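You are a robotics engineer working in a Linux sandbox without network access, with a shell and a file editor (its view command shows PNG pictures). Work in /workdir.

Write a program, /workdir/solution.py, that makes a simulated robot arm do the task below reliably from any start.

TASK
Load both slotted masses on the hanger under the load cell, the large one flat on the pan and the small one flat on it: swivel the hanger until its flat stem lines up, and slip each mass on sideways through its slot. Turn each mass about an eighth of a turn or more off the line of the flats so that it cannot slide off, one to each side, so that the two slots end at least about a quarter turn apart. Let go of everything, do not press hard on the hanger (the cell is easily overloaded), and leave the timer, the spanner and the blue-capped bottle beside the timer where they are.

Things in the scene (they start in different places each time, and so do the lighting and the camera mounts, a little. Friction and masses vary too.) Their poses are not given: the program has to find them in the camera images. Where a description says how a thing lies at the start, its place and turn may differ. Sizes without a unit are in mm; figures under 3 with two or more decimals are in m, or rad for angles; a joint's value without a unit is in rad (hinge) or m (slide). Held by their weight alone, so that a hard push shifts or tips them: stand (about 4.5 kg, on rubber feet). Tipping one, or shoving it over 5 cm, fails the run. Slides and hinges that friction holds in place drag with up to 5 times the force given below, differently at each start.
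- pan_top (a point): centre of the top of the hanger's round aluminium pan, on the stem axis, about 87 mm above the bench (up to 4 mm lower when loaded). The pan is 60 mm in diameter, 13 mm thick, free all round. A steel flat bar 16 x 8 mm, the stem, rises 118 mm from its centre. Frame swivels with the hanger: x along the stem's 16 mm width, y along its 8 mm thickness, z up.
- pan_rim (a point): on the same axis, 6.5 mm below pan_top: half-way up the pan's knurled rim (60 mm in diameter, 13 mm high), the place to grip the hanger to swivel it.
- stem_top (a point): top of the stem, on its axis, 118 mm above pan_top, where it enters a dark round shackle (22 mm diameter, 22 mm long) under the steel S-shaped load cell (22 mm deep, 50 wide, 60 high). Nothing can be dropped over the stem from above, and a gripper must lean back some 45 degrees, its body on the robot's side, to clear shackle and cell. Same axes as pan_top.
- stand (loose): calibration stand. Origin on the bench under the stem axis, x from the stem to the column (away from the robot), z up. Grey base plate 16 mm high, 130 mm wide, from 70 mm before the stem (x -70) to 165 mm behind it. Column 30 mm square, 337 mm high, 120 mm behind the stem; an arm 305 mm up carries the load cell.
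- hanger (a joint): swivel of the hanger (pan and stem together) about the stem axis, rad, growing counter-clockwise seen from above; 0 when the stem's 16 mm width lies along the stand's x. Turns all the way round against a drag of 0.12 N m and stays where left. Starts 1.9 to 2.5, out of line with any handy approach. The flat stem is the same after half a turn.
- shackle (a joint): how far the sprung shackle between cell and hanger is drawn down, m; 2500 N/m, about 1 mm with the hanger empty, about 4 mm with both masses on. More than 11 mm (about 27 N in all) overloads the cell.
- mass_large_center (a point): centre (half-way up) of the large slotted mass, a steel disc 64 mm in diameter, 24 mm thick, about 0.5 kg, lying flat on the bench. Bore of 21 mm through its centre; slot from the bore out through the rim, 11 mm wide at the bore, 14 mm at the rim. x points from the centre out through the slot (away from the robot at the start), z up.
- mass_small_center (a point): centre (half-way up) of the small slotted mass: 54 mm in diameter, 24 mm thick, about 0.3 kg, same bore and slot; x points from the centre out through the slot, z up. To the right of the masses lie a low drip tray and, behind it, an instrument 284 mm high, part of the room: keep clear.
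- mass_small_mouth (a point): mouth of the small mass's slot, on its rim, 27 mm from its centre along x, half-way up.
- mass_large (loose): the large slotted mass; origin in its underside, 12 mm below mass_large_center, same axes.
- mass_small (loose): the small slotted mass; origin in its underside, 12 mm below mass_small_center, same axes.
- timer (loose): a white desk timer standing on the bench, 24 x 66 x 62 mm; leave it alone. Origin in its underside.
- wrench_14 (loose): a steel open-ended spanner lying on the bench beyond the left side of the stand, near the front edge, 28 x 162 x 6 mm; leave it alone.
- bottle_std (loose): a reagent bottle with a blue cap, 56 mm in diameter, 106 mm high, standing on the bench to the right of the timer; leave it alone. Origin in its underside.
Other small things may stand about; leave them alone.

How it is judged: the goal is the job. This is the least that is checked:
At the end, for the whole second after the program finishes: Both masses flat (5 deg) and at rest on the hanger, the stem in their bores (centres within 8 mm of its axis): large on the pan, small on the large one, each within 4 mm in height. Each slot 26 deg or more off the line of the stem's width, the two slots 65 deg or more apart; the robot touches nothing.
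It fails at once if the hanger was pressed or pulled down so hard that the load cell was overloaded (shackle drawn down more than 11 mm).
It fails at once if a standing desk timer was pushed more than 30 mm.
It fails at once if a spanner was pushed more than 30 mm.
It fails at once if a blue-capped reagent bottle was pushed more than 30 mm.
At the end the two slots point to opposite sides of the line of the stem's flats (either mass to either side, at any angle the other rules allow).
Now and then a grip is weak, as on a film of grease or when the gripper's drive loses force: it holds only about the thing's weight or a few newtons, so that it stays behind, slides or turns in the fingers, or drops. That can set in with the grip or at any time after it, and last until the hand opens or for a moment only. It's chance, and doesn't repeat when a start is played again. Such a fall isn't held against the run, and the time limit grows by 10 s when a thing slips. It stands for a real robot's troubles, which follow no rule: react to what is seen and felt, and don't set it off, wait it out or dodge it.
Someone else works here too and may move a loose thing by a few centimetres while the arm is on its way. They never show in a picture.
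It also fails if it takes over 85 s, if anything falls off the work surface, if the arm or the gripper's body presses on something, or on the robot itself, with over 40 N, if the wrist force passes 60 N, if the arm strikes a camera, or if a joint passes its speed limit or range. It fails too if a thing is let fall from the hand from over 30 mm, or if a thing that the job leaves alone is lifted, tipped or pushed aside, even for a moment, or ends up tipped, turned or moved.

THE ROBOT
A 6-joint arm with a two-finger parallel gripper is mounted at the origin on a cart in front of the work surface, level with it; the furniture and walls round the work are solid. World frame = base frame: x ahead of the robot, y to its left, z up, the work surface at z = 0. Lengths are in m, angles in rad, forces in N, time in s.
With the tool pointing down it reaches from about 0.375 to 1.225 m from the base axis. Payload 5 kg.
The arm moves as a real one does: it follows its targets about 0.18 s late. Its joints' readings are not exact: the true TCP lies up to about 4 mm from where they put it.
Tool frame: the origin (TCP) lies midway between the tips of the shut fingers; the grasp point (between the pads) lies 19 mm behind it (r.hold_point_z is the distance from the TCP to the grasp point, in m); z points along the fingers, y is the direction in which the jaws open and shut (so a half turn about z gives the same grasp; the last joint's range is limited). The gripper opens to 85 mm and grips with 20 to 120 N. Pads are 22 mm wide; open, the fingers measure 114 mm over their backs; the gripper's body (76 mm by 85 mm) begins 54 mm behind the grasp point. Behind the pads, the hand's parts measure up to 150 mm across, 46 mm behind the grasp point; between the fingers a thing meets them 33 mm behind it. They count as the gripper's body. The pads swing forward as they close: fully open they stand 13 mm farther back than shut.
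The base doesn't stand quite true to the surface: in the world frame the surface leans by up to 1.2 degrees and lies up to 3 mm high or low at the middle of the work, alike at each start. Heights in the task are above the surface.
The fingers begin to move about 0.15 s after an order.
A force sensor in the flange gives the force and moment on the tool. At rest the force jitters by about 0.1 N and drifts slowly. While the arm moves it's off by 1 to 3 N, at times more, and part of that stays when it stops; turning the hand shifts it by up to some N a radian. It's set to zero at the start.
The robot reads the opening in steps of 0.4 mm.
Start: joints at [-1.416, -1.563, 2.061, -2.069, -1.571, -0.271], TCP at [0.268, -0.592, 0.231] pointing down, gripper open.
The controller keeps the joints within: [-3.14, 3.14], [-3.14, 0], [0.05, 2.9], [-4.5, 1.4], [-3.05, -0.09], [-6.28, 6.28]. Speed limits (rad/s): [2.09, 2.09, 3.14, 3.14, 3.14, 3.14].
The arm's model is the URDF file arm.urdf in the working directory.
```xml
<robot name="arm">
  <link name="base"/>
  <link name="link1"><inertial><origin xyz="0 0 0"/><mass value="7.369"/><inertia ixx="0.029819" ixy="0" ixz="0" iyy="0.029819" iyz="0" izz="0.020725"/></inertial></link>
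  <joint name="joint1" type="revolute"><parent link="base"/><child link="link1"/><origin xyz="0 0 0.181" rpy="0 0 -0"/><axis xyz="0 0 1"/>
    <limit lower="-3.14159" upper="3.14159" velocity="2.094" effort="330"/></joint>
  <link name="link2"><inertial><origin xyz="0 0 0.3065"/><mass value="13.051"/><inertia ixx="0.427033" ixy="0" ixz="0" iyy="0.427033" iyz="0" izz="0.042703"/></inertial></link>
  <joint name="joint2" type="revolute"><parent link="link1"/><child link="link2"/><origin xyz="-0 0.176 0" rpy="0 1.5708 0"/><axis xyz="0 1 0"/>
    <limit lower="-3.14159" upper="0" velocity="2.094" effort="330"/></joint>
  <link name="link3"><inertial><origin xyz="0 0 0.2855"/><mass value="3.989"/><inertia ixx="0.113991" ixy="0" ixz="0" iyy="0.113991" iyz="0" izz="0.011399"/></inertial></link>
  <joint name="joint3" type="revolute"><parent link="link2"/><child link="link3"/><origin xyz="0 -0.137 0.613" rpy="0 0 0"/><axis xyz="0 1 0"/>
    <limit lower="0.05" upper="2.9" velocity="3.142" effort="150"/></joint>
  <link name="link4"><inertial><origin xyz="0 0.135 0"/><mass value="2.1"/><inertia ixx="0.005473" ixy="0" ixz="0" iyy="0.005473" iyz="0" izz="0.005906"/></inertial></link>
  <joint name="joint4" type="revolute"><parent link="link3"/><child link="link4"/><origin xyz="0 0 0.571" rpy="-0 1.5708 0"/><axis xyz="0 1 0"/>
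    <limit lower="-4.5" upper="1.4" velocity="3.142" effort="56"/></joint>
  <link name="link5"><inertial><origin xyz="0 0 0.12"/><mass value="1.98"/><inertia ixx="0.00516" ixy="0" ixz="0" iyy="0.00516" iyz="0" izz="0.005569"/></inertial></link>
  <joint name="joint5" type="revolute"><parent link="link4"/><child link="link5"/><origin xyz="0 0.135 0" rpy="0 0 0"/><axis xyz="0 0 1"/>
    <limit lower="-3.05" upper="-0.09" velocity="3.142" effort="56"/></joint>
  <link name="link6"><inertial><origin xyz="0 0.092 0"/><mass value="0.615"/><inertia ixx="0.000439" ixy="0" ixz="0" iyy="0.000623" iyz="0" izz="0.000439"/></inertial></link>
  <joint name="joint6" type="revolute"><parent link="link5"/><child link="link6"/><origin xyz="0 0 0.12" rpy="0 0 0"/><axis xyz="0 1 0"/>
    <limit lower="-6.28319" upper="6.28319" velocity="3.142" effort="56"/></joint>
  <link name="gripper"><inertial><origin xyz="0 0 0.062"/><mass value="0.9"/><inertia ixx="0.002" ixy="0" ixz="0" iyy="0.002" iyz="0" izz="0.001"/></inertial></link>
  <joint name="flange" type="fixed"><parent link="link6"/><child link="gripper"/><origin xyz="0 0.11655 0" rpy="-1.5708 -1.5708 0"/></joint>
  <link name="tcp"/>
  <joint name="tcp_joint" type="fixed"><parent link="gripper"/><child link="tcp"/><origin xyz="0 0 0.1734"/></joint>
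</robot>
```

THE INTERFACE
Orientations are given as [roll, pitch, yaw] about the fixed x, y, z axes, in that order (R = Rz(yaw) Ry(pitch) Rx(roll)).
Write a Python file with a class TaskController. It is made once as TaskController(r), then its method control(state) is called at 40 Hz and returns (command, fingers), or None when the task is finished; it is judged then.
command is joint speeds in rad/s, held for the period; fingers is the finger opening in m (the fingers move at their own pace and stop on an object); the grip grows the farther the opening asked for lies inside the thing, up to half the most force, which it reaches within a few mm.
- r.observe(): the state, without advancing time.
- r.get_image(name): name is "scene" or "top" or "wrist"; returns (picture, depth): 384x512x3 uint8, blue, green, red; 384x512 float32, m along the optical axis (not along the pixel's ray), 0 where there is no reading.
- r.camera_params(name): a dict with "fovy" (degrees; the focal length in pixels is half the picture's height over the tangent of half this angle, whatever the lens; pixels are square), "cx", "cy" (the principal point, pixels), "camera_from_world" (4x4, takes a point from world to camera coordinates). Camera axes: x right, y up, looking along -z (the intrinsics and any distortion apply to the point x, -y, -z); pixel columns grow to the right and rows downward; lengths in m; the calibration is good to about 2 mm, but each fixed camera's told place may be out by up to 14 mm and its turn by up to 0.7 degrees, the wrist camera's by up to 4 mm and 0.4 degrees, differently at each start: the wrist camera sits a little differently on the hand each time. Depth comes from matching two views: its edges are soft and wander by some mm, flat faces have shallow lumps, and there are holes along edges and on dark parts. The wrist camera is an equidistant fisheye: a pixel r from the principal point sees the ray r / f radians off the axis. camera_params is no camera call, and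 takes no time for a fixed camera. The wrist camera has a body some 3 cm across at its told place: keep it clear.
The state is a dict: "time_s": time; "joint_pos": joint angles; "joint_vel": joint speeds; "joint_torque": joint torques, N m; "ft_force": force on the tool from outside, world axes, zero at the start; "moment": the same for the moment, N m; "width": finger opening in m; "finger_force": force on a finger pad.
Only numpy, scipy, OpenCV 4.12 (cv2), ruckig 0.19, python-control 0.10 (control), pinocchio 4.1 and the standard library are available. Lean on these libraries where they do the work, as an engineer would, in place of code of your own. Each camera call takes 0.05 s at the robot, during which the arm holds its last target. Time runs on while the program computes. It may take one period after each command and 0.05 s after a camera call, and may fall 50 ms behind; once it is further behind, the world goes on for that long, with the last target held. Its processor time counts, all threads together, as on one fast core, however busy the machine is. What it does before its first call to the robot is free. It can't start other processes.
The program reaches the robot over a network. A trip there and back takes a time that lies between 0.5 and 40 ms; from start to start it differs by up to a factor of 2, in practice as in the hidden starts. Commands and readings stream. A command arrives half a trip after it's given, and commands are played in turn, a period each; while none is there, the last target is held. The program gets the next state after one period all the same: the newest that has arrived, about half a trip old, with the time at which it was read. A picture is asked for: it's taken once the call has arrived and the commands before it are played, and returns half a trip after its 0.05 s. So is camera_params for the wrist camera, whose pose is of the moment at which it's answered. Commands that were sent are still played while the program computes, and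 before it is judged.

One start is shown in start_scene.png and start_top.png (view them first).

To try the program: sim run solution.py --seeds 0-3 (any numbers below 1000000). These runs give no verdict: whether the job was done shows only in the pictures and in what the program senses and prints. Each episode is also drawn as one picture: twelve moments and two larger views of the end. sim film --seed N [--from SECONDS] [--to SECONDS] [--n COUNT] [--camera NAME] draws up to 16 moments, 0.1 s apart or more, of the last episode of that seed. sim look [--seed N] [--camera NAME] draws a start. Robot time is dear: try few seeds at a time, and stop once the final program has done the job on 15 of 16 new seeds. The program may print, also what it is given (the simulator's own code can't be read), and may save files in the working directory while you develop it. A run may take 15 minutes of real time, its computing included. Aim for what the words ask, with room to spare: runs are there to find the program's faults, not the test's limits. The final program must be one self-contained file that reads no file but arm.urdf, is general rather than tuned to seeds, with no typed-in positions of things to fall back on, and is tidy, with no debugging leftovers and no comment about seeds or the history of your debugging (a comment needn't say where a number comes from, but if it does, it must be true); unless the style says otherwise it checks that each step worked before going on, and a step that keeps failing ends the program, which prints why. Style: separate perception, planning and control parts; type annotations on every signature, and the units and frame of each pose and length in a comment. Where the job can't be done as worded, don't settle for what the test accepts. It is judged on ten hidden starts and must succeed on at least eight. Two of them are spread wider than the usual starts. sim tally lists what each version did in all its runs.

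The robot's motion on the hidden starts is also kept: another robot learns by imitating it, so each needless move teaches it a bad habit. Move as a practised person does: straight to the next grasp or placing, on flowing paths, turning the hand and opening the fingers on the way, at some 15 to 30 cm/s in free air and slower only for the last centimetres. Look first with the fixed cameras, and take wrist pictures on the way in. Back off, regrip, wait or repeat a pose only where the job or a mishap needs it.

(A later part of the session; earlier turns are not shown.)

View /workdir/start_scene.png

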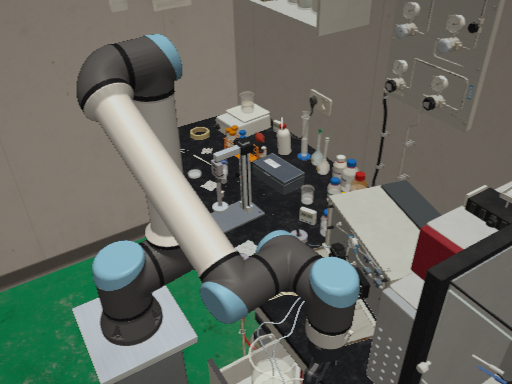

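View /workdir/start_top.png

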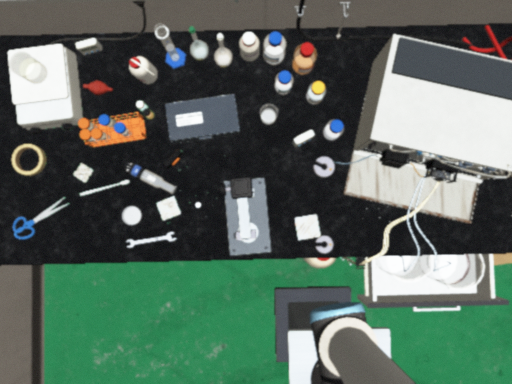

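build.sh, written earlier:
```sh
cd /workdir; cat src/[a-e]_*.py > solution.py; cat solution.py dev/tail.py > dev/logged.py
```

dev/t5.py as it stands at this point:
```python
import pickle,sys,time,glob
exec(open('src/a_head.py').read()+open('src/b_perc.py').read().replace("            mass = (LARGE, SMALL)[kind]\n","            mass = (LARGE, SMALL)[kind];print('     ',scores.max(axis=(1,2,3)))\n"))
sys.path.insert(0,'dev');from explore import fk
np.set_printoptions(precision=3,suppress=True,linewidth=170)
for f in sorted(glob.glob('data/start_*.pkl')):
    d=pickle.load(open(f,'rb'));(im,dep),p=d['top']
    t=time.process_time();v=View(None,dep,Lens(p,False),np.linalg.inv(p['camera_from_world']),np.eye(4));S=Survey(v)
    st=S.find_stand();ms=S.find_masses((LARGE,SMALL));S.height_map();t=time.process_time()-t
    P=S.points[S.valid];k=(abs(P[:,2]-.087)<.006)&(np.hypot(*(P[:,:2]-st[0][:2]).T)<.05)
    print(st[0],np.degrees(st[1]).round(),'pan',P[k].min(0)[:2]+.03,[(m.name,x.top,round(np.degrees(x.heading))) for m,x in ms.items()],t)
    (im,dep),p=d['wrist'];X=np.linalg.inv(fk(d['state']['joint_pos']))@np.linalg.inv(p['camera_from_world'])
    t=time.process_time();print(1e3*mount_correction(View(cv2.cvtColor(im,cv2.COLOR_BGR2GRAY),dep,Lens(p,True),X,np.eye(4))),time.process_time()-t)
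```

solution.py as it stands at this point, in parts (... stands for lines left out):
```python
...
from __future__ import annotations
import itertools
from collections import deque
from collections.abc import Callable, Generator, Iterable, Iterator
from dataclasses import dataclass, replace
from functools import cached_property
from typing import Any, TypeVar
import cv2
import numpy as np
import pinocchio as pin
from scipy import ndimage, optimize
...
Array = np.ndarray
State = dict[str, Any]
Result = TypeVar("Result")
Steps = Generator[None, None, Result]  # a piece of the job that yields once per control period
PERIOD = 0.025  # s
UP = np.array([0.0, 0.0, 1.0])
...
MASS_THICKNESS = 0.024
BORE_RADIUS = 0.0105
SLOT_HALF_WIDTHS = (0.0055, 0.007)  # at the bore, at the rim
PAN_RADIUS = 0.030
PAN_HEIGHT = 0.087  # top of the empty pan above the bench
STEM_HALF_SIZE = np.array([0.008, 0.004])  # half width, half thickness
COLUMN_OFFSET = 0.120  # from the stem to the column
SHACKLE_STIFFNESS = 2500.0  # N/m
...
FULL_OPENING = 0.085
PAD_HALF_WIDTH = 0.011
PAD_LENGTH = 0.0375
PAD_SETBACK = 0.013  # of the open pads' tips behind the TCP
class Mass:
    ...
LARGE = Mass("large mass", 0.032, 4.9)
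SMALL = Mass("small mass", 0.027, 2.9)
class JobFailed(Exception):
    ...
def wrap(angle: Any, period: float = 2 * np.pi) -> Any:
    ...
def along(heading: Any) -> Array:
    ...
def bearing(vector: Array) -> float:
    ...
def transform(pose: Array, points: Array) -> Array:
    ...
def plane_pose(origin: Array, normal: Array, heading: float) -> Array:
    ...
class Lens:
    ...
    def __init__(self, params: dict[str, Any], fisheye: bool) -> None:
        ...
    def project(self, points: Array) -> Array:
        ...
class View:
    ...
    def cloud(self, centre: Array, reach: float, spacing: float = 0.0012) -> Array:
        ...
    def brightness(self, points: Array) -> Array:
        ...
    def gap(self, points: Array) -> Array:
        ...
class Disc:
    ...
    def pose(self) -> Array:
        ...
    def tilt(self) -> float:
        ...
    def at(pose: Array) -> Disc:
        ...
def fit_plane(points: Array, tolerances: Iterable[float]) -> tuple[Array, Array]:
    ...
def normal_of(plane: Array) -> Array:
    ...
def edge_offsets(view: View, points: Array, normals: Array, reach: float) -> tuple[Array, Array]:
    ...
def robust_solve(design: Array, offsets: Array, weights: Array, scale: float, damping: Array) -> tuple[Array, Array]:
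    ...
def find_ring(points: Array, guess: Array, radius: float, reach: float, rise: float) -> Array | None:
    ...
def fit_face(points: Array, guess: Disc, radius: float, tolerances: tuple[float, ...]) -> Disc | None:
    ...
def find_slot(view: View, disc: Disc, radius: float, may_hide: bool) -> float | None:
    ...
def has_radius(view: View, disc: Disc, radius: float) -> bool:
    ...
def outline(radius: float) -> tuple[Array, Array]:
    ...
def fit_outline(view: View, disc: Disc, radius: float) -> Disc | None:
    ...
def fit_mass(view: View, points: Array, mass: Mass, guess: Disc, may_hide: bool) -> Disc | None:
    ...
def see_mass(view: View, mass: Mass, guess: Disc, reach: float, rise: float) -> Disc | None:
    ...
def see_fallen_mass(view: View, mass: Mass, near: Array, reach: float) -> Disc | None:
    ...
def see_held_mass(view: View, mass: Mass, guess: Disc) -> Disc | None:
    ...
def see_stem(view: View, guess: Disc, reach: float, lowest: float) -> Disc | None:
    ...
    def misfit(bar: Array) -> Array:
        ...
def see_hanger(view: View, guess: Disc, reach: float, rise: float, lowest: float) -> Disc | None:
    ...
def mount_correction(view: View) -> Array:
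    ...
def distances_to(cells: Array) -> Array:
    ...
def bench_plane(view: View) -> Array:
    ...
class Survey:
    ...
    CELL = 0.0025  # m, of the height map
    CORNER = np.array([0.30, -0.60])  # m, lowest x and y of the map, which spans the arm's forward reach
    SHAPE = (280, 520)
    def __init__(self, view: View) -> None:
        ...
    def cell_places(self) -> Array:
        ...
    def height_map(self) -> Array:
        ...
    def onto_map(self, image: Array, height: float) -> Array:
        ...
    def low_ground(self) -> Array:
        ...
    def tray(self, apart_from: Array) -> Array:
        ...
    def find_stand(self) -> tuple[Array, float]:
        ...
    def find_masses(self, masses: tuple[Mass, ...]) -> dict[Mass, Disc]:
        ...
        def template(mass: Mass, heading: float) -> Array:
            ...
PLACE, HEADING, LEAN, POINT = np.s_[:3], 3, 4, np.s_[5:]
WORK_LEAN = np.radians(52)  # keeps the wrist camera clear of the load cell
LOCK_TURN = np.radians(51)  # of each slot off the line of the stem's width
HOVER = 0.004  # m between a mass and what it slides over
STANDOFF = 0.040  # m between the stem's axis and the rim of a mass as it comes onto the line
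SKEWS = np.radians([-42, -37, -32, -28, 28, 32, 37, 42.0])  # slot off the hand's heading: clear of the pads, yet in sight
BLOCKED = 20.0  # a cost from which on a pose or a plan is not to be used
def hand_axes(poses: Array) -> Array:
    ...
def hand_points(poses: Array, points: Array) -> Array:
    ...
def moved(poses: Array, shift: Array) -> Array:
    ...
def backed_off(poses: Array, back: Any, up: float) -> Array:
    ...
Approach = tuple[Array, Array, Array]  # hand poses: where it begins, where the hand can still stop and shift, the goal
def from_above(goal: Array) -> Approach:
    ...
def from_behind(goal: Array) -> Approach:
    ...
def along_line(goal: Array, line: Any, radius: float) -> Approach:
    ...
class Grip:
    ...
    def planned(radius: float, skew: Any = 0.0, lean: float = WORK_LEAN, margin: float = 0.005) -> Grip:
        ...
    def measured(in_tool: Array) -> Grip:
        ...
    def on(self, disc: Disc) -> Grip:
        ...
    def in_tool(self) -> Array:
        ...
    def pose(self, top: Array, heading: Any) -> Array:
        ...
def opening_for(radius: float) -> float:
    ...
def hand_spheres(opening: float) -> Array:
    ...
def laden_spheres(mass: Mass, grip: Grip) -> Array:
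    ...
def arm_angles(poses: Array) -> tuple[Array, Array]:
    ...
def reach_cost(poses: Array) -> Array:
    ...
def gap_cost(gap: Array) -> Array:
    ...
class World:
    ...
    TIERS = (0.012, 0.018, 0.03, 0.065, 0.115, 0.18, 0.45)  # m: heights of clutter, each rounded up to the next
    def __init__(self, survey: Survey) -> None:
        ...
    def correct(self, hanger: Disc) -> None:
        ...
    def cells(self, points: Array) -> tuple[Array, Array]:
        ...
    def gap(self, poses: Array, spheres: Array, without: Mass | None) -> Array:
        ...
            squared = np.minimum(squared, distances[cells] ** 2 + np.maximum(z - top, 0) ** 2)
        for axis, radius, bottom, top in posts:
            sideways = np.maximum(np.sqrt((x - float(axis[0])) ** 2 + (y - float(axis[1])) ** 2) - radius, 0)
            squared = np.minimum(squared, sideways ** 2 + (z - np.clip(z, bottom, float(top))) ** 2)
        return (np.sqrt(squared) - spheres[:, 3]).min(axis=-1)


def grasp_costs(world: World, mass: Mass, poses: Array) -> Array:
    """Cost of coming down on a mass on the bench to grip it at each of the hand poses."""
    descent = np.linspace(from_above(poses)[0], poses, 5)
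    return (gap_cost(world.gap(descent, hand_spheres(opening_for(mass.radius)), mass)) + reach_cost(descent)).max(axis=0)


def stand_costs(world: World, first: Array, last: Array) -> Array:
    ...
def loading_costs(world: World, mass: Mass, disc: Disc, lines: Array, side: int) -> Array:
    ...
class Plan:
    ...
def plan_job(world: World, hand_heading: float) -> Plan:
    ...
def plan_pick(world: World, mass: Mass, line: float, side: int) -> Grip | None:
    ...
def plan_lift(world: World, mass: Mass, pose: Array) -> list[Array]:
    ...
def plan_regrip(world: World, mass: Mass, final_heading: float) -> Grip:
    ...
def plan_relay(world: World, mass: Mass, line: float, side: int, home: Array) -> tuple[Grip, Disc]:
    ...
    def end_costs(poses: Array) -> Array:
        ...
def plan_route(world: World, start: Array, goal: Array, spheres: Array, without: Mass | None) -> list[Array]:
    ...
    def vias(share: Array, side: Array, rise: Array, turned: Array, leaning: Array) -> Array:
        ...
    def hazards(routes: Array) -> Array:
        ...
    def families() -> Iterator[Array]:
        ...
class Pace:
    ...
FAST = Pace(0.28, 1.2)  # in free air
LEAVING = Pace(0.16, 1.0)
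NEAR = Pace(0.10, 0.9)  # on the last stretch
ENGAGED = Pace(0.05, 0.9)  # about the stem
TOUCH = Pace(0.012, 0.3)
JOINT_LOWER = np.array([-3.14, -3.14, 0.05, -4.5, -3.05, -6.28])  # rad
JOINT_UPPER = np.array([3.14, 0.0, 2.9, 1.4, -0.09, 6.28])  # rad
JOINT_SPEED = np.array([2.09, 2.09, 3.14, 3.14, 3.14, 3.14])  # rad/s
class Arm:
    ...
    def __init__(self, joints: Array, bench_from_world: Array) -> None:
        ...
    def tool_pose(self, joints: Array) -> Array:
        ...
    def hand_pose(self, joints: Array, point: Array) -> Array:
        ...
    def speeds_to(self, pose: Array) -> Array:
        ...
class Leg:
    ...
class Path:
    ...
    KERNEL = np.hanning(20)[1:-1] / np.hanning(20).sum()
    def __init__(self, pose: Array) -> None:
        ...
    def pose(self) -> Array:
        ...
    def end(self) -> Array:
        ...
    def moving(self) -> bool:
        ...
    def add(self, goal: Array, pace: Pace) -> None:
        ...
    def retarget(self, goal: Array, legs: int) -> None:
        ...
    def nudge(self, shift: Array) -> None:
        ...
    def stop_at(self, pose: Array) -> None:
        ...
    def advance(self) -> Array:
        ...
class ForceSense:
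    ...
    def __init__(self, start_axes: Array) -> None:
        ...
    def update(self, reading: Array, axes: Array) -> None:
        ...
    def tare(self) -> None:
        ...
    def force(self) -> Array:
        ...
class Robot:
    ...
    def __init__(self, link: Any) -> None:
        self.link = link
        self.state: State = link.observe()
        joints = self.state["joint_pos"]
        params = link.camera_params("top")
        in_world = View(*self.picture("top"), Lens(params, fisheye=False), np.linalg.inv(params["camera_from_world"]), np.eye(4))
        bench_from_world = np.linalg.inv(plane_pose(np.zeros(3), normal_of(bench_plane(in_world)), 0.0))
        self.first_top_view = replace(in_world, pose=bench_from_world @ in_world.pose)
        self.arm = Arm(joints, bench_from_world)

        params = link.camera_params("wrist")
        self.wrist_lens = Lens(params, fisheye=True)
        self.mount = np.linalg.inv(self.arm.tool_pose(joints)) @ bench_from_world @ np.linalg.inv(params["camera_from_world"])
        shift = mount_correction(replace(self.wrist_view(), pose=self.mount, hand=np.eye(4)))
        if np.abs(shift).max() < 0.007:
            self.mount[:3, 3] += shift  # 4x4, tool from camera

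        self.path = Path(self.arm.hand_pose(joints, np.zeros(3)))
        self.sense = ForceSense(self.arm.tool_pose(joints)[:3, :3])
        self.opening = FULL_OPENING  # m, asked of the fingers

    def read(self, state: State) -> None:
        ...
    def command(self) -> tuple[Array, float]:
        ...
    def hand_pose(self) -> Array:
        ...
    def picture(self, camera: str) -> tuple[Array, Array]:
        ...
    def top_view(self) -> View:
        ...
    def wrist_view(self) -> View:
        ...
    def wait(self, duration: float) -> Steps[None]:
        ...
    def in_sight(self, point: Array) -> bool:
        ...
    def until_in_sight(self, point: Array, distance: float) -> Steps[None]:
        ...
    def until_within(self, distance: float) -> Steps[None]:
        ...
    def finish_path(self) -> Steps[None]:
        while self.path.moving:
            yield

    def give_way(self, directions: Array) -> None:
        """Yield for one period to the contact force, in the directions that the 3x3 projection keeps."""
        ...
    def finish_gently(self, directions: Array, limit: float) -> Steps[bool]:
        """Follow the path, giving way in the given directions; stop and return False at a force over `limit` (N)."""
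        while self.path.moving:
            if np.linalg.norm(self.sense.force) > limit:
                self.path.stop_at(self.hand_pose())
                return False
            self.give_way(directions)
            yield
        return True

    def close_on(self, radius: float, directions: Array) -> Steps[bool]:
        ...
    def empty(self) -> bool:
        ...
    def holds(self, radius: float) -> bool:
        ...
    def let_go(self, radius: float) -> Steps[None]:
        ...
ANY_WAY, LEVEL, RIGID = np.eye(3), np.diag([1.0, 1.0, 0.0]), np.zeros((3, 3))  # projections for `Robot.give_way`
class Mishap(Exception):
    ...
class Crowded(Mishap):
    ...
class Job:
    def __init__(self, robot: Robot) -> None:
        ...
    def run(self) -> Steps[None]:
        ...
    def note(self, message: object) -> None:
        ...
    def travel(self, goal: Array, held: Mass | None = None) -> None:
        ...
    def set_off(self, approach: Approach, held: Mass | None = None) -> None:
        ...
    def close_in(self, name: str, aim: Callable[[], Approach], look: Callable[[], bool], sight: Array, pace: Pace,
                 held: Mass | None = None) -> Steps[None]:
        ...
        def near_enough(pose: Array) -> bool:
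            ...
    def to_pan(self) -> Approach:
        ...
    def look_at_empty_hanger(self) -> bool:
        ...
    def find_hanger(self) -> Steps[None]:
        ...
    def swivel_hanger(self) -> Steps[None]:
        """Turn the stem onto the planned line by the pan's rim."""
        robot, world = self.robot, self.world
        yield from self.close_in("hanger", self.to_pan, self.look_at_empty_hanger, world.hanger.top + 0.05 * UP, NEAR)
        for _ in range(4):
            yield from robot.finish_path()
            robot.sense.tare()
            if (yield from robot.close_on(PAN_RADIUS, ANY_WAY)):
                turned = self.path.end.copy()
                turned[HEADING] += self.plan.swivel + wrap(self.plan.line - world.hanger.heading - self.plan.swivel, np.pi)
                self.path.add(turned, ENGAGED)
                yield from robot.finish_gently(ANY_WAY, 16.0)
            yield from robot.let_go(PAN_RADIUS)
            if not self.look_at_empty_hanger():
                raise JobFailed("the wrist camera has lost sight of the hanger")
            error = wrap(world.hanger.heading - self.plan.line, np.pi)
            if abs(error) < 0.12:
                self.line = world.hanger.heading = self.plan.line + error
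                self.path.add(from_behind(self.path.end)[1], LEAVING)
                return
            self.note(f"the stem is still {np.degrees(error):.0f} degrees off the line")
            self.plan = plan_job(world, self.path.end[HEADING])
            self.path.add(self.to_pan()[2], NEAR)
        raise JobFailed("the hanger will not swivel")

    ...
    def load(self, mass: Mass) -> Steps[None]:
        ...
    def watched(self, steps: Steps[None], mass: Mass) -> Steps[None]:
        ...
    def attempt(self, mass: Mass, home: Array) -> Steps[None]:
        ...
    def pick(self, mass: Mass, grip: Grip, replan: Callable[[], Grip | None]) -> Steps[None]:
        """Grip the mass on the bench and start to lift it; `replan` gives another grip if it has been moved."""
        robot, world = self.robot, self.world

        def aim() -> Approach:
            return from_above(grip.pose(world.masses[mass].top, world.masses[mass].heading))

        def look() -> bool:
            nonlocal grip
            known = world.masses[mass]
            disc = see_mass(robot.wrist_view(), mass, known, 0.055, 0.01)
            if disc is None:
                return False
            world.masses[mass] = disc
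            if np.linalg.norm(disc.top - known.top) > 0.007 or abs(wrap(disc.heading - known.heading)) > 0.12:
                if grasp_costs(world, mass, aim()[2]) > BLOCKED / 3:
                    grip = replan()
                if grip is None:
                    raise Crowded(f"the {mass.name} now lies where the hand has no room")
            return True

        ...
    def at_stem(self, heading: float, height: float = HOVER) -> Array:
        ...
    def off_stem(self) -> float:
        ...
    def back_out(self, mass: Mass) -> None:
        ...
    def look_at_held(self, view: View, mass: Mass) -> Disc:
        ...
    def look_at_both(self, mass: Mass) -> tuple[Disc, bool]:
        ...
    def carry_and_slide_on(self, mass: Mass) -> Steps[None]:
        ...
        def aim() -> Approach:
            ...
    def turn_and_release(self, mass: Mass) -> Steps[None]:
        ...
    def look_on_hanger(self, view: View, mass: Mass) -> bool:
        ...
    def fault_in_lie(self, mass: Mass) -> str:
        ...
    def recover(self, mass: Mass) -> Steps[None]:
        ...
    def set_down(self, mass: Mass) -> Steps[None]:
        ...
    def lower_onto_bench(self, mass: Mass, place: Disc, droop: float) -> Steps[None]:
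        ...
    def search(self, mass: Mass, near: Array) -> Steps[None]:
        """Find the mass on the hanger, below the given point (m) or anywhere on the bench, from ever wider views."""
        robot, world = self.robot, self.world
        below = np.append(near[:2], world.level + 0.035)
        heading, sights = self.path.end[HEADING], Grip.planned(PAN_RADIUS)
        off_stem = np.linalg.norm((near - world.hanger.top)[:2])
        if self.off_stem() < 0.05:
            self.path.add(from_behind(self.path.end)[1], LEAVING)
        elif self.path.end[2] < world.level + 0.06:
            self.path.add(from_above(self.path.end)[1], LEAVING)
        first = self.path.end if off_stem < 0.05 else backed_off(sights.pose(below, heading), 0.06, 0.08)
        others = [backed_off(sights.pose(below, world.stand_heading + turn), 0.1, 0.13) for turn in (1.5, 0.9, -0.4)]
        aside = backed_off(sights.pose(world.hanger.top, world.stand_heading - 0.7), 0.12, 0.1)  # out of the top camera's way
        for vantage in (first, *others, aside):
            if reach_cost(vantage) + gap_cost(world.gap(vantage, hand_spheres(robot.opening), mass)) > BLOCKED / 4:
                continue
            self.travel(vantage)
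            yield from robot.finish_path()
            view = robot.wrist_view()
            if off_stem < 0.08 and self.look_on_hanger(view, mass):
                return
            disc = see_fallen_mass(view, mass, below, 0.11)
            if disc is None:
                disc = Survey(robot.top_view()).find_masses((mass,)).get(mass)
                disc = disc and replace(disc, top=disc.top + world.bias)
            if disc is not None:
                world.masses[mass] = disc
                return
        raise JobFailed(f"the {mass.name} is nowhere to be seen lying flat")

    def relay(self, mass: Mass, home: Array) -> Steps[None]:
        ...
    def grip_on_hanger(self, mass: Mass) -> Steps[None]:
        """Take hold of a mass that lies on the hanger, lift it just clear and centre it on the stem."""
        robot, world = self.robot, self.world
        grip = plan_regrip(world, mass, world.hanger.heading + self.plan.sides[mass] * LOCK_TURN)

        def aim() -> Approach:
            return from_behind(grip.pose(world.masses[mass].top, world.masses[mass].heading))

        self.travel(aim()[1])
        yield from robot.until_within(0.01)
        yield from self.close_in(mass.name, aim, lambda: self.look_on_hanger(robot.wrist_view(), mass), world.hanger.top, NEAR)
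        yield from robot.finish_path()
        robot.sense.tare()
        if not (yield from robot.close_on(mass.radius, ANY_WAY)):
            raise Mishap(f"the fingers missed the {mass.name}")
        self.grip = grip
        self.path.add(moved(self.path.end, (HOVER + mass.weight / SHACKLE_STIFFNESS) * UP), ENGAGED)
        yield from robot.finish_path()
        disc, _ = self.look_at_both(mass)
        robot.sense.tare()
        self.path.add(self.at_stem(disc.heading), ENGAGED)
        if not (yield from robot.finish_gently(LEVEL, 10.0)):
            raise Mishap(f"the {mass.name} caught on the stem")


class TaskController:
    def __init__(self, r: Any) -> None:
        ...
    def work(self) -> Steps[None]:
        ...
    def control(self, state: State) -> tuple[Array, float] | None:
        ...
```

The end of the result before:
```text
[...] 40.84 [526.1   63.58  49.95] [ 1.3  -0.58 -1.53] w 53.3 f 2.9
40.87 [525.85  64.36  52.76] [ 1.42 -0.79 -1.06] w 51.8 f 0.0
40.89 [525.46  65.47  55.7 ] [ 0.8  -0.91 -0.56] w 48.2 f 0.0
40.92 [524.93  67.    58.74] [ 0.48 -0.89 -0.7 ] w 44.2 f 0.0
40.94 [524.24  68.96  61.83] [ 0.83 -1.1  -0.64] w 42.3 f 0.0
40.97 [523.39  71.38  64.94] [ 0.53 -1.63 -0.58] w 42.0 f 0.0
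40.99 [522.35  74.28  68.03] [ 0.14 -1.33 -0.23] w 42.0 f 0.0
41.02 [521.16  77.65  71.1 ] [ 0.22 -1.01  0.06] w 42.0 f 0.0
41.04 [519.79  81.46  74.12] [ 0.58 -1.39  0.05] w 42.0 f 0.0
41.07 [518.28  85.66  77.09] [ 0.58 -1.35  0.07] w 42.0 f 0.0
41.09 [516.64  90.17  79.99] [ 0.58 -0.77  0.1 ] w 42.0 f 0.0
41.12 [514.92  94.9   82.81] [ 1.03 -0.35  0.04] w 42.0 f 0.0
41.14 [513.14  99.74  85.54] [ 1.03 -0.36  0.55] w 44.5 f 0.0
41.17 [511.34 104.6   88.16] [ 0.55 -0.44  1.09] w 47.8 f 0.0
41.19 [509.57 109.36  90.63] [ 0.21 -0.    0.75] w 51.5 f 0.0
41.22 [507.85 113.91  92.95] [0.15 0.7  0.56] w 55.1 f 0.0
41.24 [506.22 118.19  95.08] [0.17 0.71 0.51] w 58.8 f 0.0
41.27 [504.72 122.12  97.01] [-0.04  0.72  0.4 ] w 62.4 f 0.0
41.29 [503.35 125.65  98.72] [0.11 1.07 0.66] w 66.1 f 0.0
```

```bash
cd /workdir && python - <<'E'
def sub(f,a,b):
    s=open(f).read();assert s.count(a)==1,(f,a,s.count(a));open(f,'w').write(s.replace(a,b))
B,C,D,J='src/b_perc.py','src/c_plan.py','src/d_ctrl.py','src/e_job.py'
sub(J,'''        first = self.path.end if off_stem < 0.05 else backed_off(sights.pose(below, heading), 0.06, 0.08)
        others = [backed_off(sights.pose(below, world.stand_heading + turn), 0.1, 0.13) for turn in (1.5, 0.9, -0.4)]
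''','''        fall = max(near[2] - below[2], 0.0)  # m: the further it fell, the further it may have bounced
        above = backed_off(sights.pose(below, heading), 0.06 + 0.7 * fall, 0.08 + 0.5 * fall)
        first = self.path.end if off_stem < 0.05 else above
        others = [backed_off(sights.pose(below, world.stand_heading + turn), 0.13, 0.14) for turn in (1.5, 0.9, -0.4)]
''')
E
sh dev/build.sh; cat > dev/lint.py <<'E'
import ast,re
s=open('solution.py').read();t=ast.parse(s)
for i,l in enumerate(s.split('\n'),1):
    if len(l)>120:print('long',i,len(l),l)
for n in ast.walk(t):
    if isinstance(n,ast.FunctionDef):
        if n.returns is None or any(a.annotation is None and a.arg!='self' for a in n.args.args):print('ann',n.name)
        used={x.id for x in ast.walk(n) if isinstance(x,ast.Name) and isinstance(x.ctx,ast.Load)}
        for x in ast.walk(n):
            if isinstance(x,ast.Name) and isinstance(x.ctx,ast.Store) and x.id not in used and x.id!='_':print('unused local',n.name,x.id)
        for a in n.args.args:
            if a.arg not in used and a.arg!='self':print('unused arg',n.name,a.arg)
for w in set(re.findall(r'[A-Za-z_]\w+',s)):
    if len(re.findall(r'\b'+w+r'\b',s))==1 and re.search(r'(def |class |import .*|self\.)'+w+r'\b|^'+w+r' =',s,re.M):print('once',w)
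E
python dev/lint.py
```

```text
long 248 121     local = local[(distance > BORE_RADIUS + 0.003) & (distance < radius - 0.003) & (np.abs(local[:, 2]) < tolerances[0])]
long 470 127         points = np.dstack([self.points[..., :2], cv2.medianBlur(np.where(self.valid, self.points[..., 2], 0), 3)])[self.valid]
long 486 136         low = cv2.morphologyEx((self.valid & (np.abs(self.points[..., 2]) < 0.03)).astype(np.uint8), cv2.MORPH_CLOSE, np.ones((11, 11)))
long 490 122         """Cells of wide, low, light areas on the dark bench, but for those given: the drip tray shows poorly in depth."""
long 531 121             row, column = np.clip(np.unravel_index(np.argmin(likeness), likeness.shape), 3, np.array(likeness.shape) - 4)
long 540 121                 best[mass] = scores.max(), Disc(np.append(place, self.level + MASS_THICKNESS), float(headings[turn]), UP)
long 557 122 SKEWS = np.radians([-42, -37, -32, -28, 28, 32, 37, 42.0])  # slot off the hand's heading: clear of the pads, yet in sight
long 602 122     return moved(goal, 0.006 * UP - (radius + STANDOFF) * along(line)), moved(goal, -(radius + 0.024) * along(line)), goal
long 643 126         poses[..., PLACE], poses[..., HEADING], poses[..., LEAN], poses[..., POINT] = top, hand_heading, self.lean, self.point
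long 655 126     finger = [(-0.004, half + 0.007, -0.013, 0.008), (0.004, half + 0.007, -0.013, 0.008), (0.0, half + 0.009, -0.033, 0.012),
long 682 130     roll = -np.arctan2(np.cos(pitch) * np.sin(swing), np.cos(pitch) * np.cos(lean) * np.cos(swing) + np.sin(pitch) * np.sin(lean))
long 725 137         thin = (heights > self.TIERS[0]) & (heights < 0.03) & (ndimage.grey_opening(ndimage.grey_closing(heights, 3), 9) < self.TIERS[0])
long 728 123         self.to_tiers[2:] = [np.maximum(distances - 0.005, 0) for distances in self.to_tiers[2:]]  # tall things may topple
long 751 130         posts += [(disc.top, mass.radius, 0.0, disc.top[2] - self.level) for mass, disc in self.masses.items() if mass != without]
long 764 121     return (gap_cost(world.gap(descent, hand_spheres(opening_for(mass.radius)), mass)) + reach_cost(descent)).max(axis=0)
long 772 125     costs = reach_cost(poses) + 3 * np.maximum(round_the_side - 1.4, 0) + 20 * BLOCKED * np.maximum(round_the_side - 1.82, 0)
long 836 121     """Hand poses that lift a mass, gripped at this hand pose, off the bench: out from under the pan first if need be."""
long 895 121         """Cost of routes (n, corners, 8) for what they pass. Away from the ends the hand needs room to round corners."""
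long 915 126     unavoidable = (gap_cost(world.gap(np.array([start, goal]), spheres, without)) + reach_cost(np.array([start, goal]))).max()
long 920 125         routes = np.concatenate([np.tile(start, (len(middles), 1, 1)), middles, np.tile(goal, (len(middles), 1, 1))], axis=1)
long 923 126         efforts = (15 * lengths + 15 * np.maximum(lengths, 0.23 * turns) + np.abs(steps[..., LEAN])).sum(axis=1) + 1.5 * count
long 1100 129         in_world = View(*self.picture("top"), Lens(params, fisheye=False), np.linalg.inv(params["camera_from_world"]), np.eye(4))
long 1107 126         self.mount = np.linalg.inv(self.arm.tool_pose(joints)) @ bench_from_world @ np.linalg.inv(params["camera_from_world"])
long 1118 128         self.sense.update(self.arm.bench_from_world[:3, :3] @ state["ft_force"], self.arm.tool_pose(state["joint_pos"])[:3, :3])
long 1158 125         while self.path.moving and not (np.linalg.norm(self.hand_pose()[PLACE] - point) < distance and self.in_sight(point)):
long 1347 123                 turned[HEADING] += self.plan.swivel + wrap(self.plan.line - world.hanger.heading - self.plan.swivel, np.pi)
long 1406 135         self.note(f"the {mass.name} is on, its slot {np.degrees(wrap(disc.heading - world.hanger.heading)):+.0f} degrees off the line")
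long 1492 130             yield from self.close_in("stem", aim, lambda: self.look_at_both(mass)[1], world.hanger.top + 0.06 * UP, ENGAGED, mass)
long 1574 122         """Bring the held mass to the place and lower it until it touches; it may hang `droop` (m) lower than believed."""
long 1598 126         aside = backed_off(sights.pose(world.hanger.top, world.stand_heading - 0.7), 0.12, 0.1)  # out of the top camera's way
long 1638 127         yield from self.close_in(mass.name, aim, lambda: self.look_on_hanger(robot.wrist_view(), mass), world.hanger.top, NEAR)
once pinocchio
once numpy
once annotations
once TaskController
```

```bash
cd /workdir && OMP_NUM_THREADS=1 python dev/offline.py | sed 's#/[0-9]*ms##g' > /tmp/before.txt; python - <<'E'
F=['src/b_perc.py','src/c_plan.py','src/d_ctrl.py','src/e_job.py']
def sub(a,b):
    n=0
    for f in F:
        s=open(f).read();n+=s.count(a);open(f,'w').write(s.replace(a,b))
    assert n==1,(a,n)
sub('''    local = local[(distance > BORE_RADIUS + 0.003) & (distance < radius - 0.003) & (np.abs(local[:, 2]) < tolerances[0])]
''','''    on_ring = (distance > BORE_RADIUS + 0.003) & (distance < radius - 0.003)
    local = local[on_ring & (np.abs(local[:, 2]) < tolerances[0])]
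''')
sub('''        points = np.dstack([self.points[..., :2], cv2.medianBlur(np.where(self.valid, self.points[..., 2], 0), 3)])[self.valid]
''','''        smoothed = cv2.medianBlur(np.where(self.valid, self.points[..., 2], 0), 3)
        points = np.dstack([self.points[..., :2], smoothed])[self.valid]
''')
sub('''        low = cv2.morphologyEx((self.valid & (np.abs(self.points[..., 2]) < 0.03)).astype(np.uint8), cv2.MORPH_CLOSE, np.ones((11, 11)))
        return self.onto_map(low, 0.01) > 0''','''        low = (self.valid & (np.abs(self.points[..., 2]) < 0.03)).astype(np.uint8)
        return self.onto_map(cv2.morphologyEx(low, cv2.MORPH_CLOSE, np.ones((11, 11))), 0.01) > 0''')
sub('"""Cells of wide, low, light areas on the dark bench, but for those given: the drip tray shows poorly in depth."""','"""Cells of wide, low, light areas on the dark bench, but for those given: the tray shows poorly in depth."""')
sub('''            row, column = np.clip(np.unravel_index(np.argmin(likeness), likeness.shape), 3, np.array(likeness.shape) - 4)
''','''            likeliest = np.unravel_index(np.argmin(likeness), likeness.shape)
            row, column = np.clip(likeliest, 3, np.array(likeness.shape) - 4)
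''')
sub('''                best[mass] = scores.max(), Disc(np.append(place, self.level + MASS_THICKNESS), float(headings[turn]), UP)
''','''                top = np.append(place, self.level + MASS_THICKNESS)
                best[mass] = scores.max(), Disc(top, float(headings[turn]), UP)
''')
sub("# slot off the hand's heading: clear of the pads, yet in sight","# slot off the hand's heading: in sight, off the pads")
sub('''    return moved(goal, 0.006 * UP - (radius + STANDOFF) * along(line)), moved(goal, -(radius + 0.024) * along(line)), goal
''','''    back = -along(line)
    return moved(goal, (radius + STANDOFF) * back + 0.006 * UP), moved(goal, (radius + 0.024) * back), goal
''')
sub('''        poses[..., PLACE], poses[..., HEADING], poses[..., LEAN], poses[..., POINT] = top, hand_heading, self.lean, self.point
''','''        poses[..., PLACE], poses[..., POINT] = top, self.point
        poses[..., HEADING], poses[..., LEAN] = hand_heading, self.lean
''')
sub('''(0.004, half + 0.007, -0.013, 0.008), (0.0, half + 0.009, -0.033, 0.012),
              (0.0, half + 0.013, -0.06, 0.02), (0.0, 0.02, -0.07, 0.02), (0.0, half + 0.01, -0.085, 0.023),
              (-0.02''','''(0.004, half + 0.007, -0.013, 0.008),
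              (0.0, half + 0.009, -0.033, 0.012), (0.0, half + 0.013, -0.06, 0.02),
              (0.0, 0.02, -0.07, 0.02), (0.0, half + 0.01, -0.085, 0.023),
              (-0.02''')
sub('np.cos(pitch) * np.sin(swing), np.cos(pitch) * np.cos(lean)','np.cos(pitch) * np.sin(swing),\n                       np.cos(pitch) * np.cos(lean)')
sub('''        thin = (heights > self.TIERS[0]) & (heights < 0.03) & (ndimage.grey_opening(ndimage.grey_closing(heights, 3), 9) < self.TIERS[0])
''','''        narrow = ndimage.grey_opening(ndimage.grey_closing(heights, 3), 9) < self.TIERS[0]
        thin = narrow & (heights > self.TIERS[0]) & (heights < 0.03)
''')
sub('[np.maximum(distances - 0.005, 0) for distances in self.to_tiers[2:]]  # tall things may topple','[np.maximum(gaps - 0.005, 0) for gaps in self.to_tiers[2:]]  # tall things may topple')
sub('disc.top[2] - self.level) for mass, disc','disc.top[2] - self.level)\n                  for mass, disc')
sub('''    return (gap_cost(world.gap(descent, hand_spheres(opening_for(mass.radius)), mass)) + reach_cost(descent)).max(axis=0)
''','''    return pose_costs(world, descent, hand_spheres(opening_for(mass.radius)), mass).max(axis=0)
''')
sub('''def grasp_costs(''','''def pose_costs(world: World, poses: Array, spheres: Array, without: Mass | None) -> Array:
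    """Cost of hand pose(s) for the arm's reach and for what the spheres come near, but for this mass."""
    return gap_cost(world.gap(poses, spheres, without)) + reach_cost(poses)


def grasp_costs(''')
sub("(gap_cost(world.gap(np.array([start, goal]), spheres, without)) + reach_cost(np.array([start, goal]))).max()","pose_costs(world, np.array([start, goal]), spheres, without).max()")
sub("reach_cost(vantage) + gap_cost(world.gap(vantage, hand_spheres(robot.opening), mass)) >","pose_costs(world, vantage, hand_spheres(robot.opening), mass) >")
sub('''    costs = reach_cost(poses) + 3 * np.maximum(round_the_side - 1.4, 0) + 20 * BLOCKED * np.maximum(round_the_side - 1.82, 0)
''','''    costs = (reach_cost(poses) + 3 * np.maximum(round_the_side - 1.4, 0)
             + 20 * BLOCKED * np.maximum(round_the_side - 1.82, 0))
''')
sub('off the bench: out from under the pan first if need be.','off the bench and out from under the pan.')
sub('Away from the ends the hand needs room to round corners.','Away from the ends the hand needs more room.')
sub('''        routes = np.concatenate([np.tile(start, (len(middles), 1, 1)), middles, np.tile(goal, (len(middles), 1, 1))], axis=1)
''','''        each = (len(middles), 1, 1)
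        routes = np.concatenate([np.tile(start, each), middles, np.tile(goal, each)], axis=1)
''')
sub('''        efforts = (15 * lengths + 15 * np.maximum(lengths, 0.23 * turns) + np.abs(steps[..., LEAN])).sum(axis=1) + 1.5 * count
''','''        leg_efforts = 15 * lengths + 15 * np.maximum(lengths, 0.23 * turns) + np.abs(steps[..., LEAN])
        efforts = leg_efforts.sum(axis=1) + 1.5 * count
''')
sub('''        in_world = View(*self.picture("top"), Lens(params, fisheye=False), np.linalg.inv(params["camera_from_world"]), np.eye(4))
''','''        world_from_camera = np.linalg.inv(params["camera_from_world"])
        in_world = View(*self.picture("top"), Lens(params, fisheye=False), world_from_camera, np.eye(4))
''')
sub('''        self.mount = np.linalg.inv(self.arm.tool_pose(joints)) @ bench_from_world @ np.linalg.inv(params["camera_from_world"])
''','''        bench_from_camera = bench_from_world @ np.linalg.inv(params["camera_from_world"])
        self.mount = np.linalg.inv(self.arm.tool_pose(joints)) @ bench_from_camera  # 4x4, tool from camera
''')
sub("+= shift  # 4x4, tool from camera","+= shift")
sub('''        self.sense.update(self.arm.bench_from_world[:3, :3] @ state["ft_force"], self.arm.tool_pose(state["joint_pos"])[:3, :3])
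''','''        force = self.arm.bench_from_world[:3, :3] @ state["ft_force"]
        self.sense.update(force, self.arm.tool_pose(state["joint_pos"])[:3, :3])
''')
sub('''        while self.path.moving and not (np.linalg.norm(self.hand_pose()[PLACE] - point) < distance and self.in_sight(point)):
            yield
''','''        while self.path.moving:
            if np.linalg.norm(self.hand_pose()[PLACE] - point) < distance and self.in_sight(point):
                return
            yield
''')
sub('''                turned = self.path.end.copy()
                turned[HEADING] += self.plan.swivel + wrap(self.plan.line - world.hanger.heading - self.plan.swivel, np.pi)
''','''                turned, swivel = self.path.end.copy(), self.plan.swivel
                turned[HEADING] += swivel + wrap(self.plan.line - world.hanger.heading - swivel, np.pi)
''')
sub('''        self.note(f"the {mass.name} is on, its slot {np.degrees(wrap(disc.heading - world.hanger.heading)):+.0f} degrees off the line")
''','''        turn = np.degrees(wrap(disc.heading - world.hanger.heading))
        self.note(f"the {mass.name} is on, its slot {turn:+.0f} degrees off the line")
''')
sub('''            yield from self.close_in("stem", aim, lambda: self.look_at_both(mass)[1], world.hanger.top + 0.06 * UP, ENGAGED, mass)
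''','''            stem = world.hanger.top + 0.06 * UP
            yield from self.close_in("stem", aim, lambda: self.look_at_both(mass)[1], stem, ENGAGED, mass)
''')
sub('"""Bring the held mass to the place and lower it until it touches; it may hang `droop` (m) lower than believed."""','"""Bring the held mass to the place and lower it until it touches; it may hang up to `droop` (m) low."""')
sub('''        aside = backed_off(sights.pose(world.hanger.top, world.stand_heading - 0.7), 0.12, 0.1)  # out of the top camera's way
''','''        # The last vantage takes the arm out of the top camera's way.
        aside = backed_off(sights.pose(world.hanger.top, world.stand_heading - 0.7), 0.12, 0.1)
''')
sub('''        self.travel(aim()[1])
        yield from robot.until_within(0.01)
        yield from self.close_in(mass.name, aim, lambda: self.look_on_hanger(robot.wrist_view(), mass), world.hanger.top, NEAR)
''','''        def look() -> bool:
            return self.look_on_hanger(robot.wrist_view(), mass)

        self.travel(aim()[1])
        yield from robot.until_within(0.01)
        yield from self.close_in(mass.name, aim, look, world.hanger.top, NEAR)
''')
E
sh dev/build.sh; python dev/lint.py; OMP_NUM_THREADS=1 python dev/offline.py | sed 's#/[0-9]*ms##g' > /tmp/after.txt; diff /tmp/before.txt /tmp/after.txt && cat /tmp/after.txt; grep -n -B2 -A4 '^# ====' solution.py | grep -A6 -E 'Control|Planning|The job|Perception'
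```

```text
once pinocchio
once numpy
once annotations
once TaskController
[0.552 0.255] -12 [ 68. -29.  70.  80.] 1 pan:0v pick32:0v carry:0v pick28:0v carry:0v T 13.9 v 0.56(j4) err 0.0 self 58
[0.552 0.255] -12 [ 68. -63.  80.  80.] 1 pan:0v pick32:1v carry:0v pick28:0v carry:0v T 15.0 v 0.56(j4) err 0.0 self 61
[0.528 0.352] 3 [ 83. -29.  75.  75.] 1 pan:1v pick32:0v carry:0v pick32:0v carry:0v T 15.5 v 0.56(j4) err 0.0 self 47
[0.528 0.352] 3 [ 83. -63.  75.  75.] 1 pan:1v pick32:1v carry:0v pick32:0v carry:0v T 16.5 v 0.56(j4) err 0.0 self 56
[0.537 0.378] -10 [ 70. -29.  70.  70.] 1 pan:1v pick42:0v carry:0v pick28:0v carry:0v T 15.8 v 0.55(j4) err 0.0 self 59
[0.537 0.378] -10 [ 70. -63.  70.  70.] 1 pan:1v pick42:1v carry:0v pick28:0v carry:0v T 16.7 v 0.55(j4) err 0.0 self 59
[0.488 0.387] 9 [ 69. -49.  80.  80.] 1 pan:1v pick28:1v carry:0v pick-28:0v carry:0v T 16.5 v 0.56(j4) err 0.0 self 31
[0.488 0.387] 9 [ 69. -83.  80.  80.] 1 pan:1v pick28:1v carry:0v pick-28:0v carry:0v T 17.4 v 0.56(j1) err 0.0 self 32
[0.47  0.366] -10 [ 70. -29.  70.  80.] 1 pan:1v pick28:1v carry:1v pick28:0v carry:0v T 16.6 v 0.57(j4) err 0.0 self 24
[0.47  0.366] -10 [ 70. -63.  75.  80.] 1 pan:1v pick28:1v carry:1v pick28:0v carry:0v T 17.2 v 0.57(j4) err 0.0 self 23
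[0.496 0.407] -4 [ 51. -54.  75.  75.] -1 pan:1v pick-28:1v carry:0v pick32:1v carry:0v T 17.9 v 0.56(j4) err 0.0 self 71
[0.496 0.407] -4 [ 51. -88.  75.  75.] -1 pan:1v pick-28:1v carry:0v pick32:1v carry:0v T 18.9 v 0.55(j1) err 0.0 self 90
[0.557 0.382] -6 [ 74. -29.  75.  75.] 1 pan:1v pick37:0v carry:0v pick28:0v carry:0v T 16.8 v 0.56(j4) err 0.0 self 51
[0.557 0.382] -6 [ 74. -63.  75.  75.] 1 pan:1v pick37:0v carry:0v pick28:0v carry:0v T 18.0 v 0.56(j4) err 0.0 self 32
[0.546 0.269] -4 [ 76. -29.  75.  85.] 1 pan:0v pick32:0v carry:0v pick28:0v carry:0v T 14.0 v 0.55(j4) err 0.0 self 19
[0.546 0.269] -4 [ 76. -63.  85.  85.] 1 pan:0v pick32:0v carry:0v pick28:0v carry:0v T 15.0 v 0.56(j4) err 0.0 self 19
98-# Perception
99:# ======================================================================================================
100-
101-class Lens:
102-    """Pinhole or equidistant fisheye. Camera frame: x right, y up, looking along -z."""
103-
--
--
549-# Planning
550:# ======================================================================================================
551-# A hand pose is a vector of 8: the place of a point (m, bench), the hand's heading and its lean from
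552-# pointing straight down (rad), and where that same point lies in the tool frame (m). The jaws stay level.
553-# With the point on the axis of a held disc, a change of heading alone turns the disc on the spot.
554-
--
--
955-# Control
956:# ======================================================================================================
957-
958-@dataclass(frozen=True)
959-class Pace:
960-    speed: float  # m/s
--
--
1240-# The job
1241:# ======================================================================================================
1242-
1243-ANY_WAY, LEVEL, RIGID = np.eye(3), np.diag([1.0, 1.0, 0.0]), np.zeros((3, 3))  # projections for `Robot.give_way`
1244-
1245-
```

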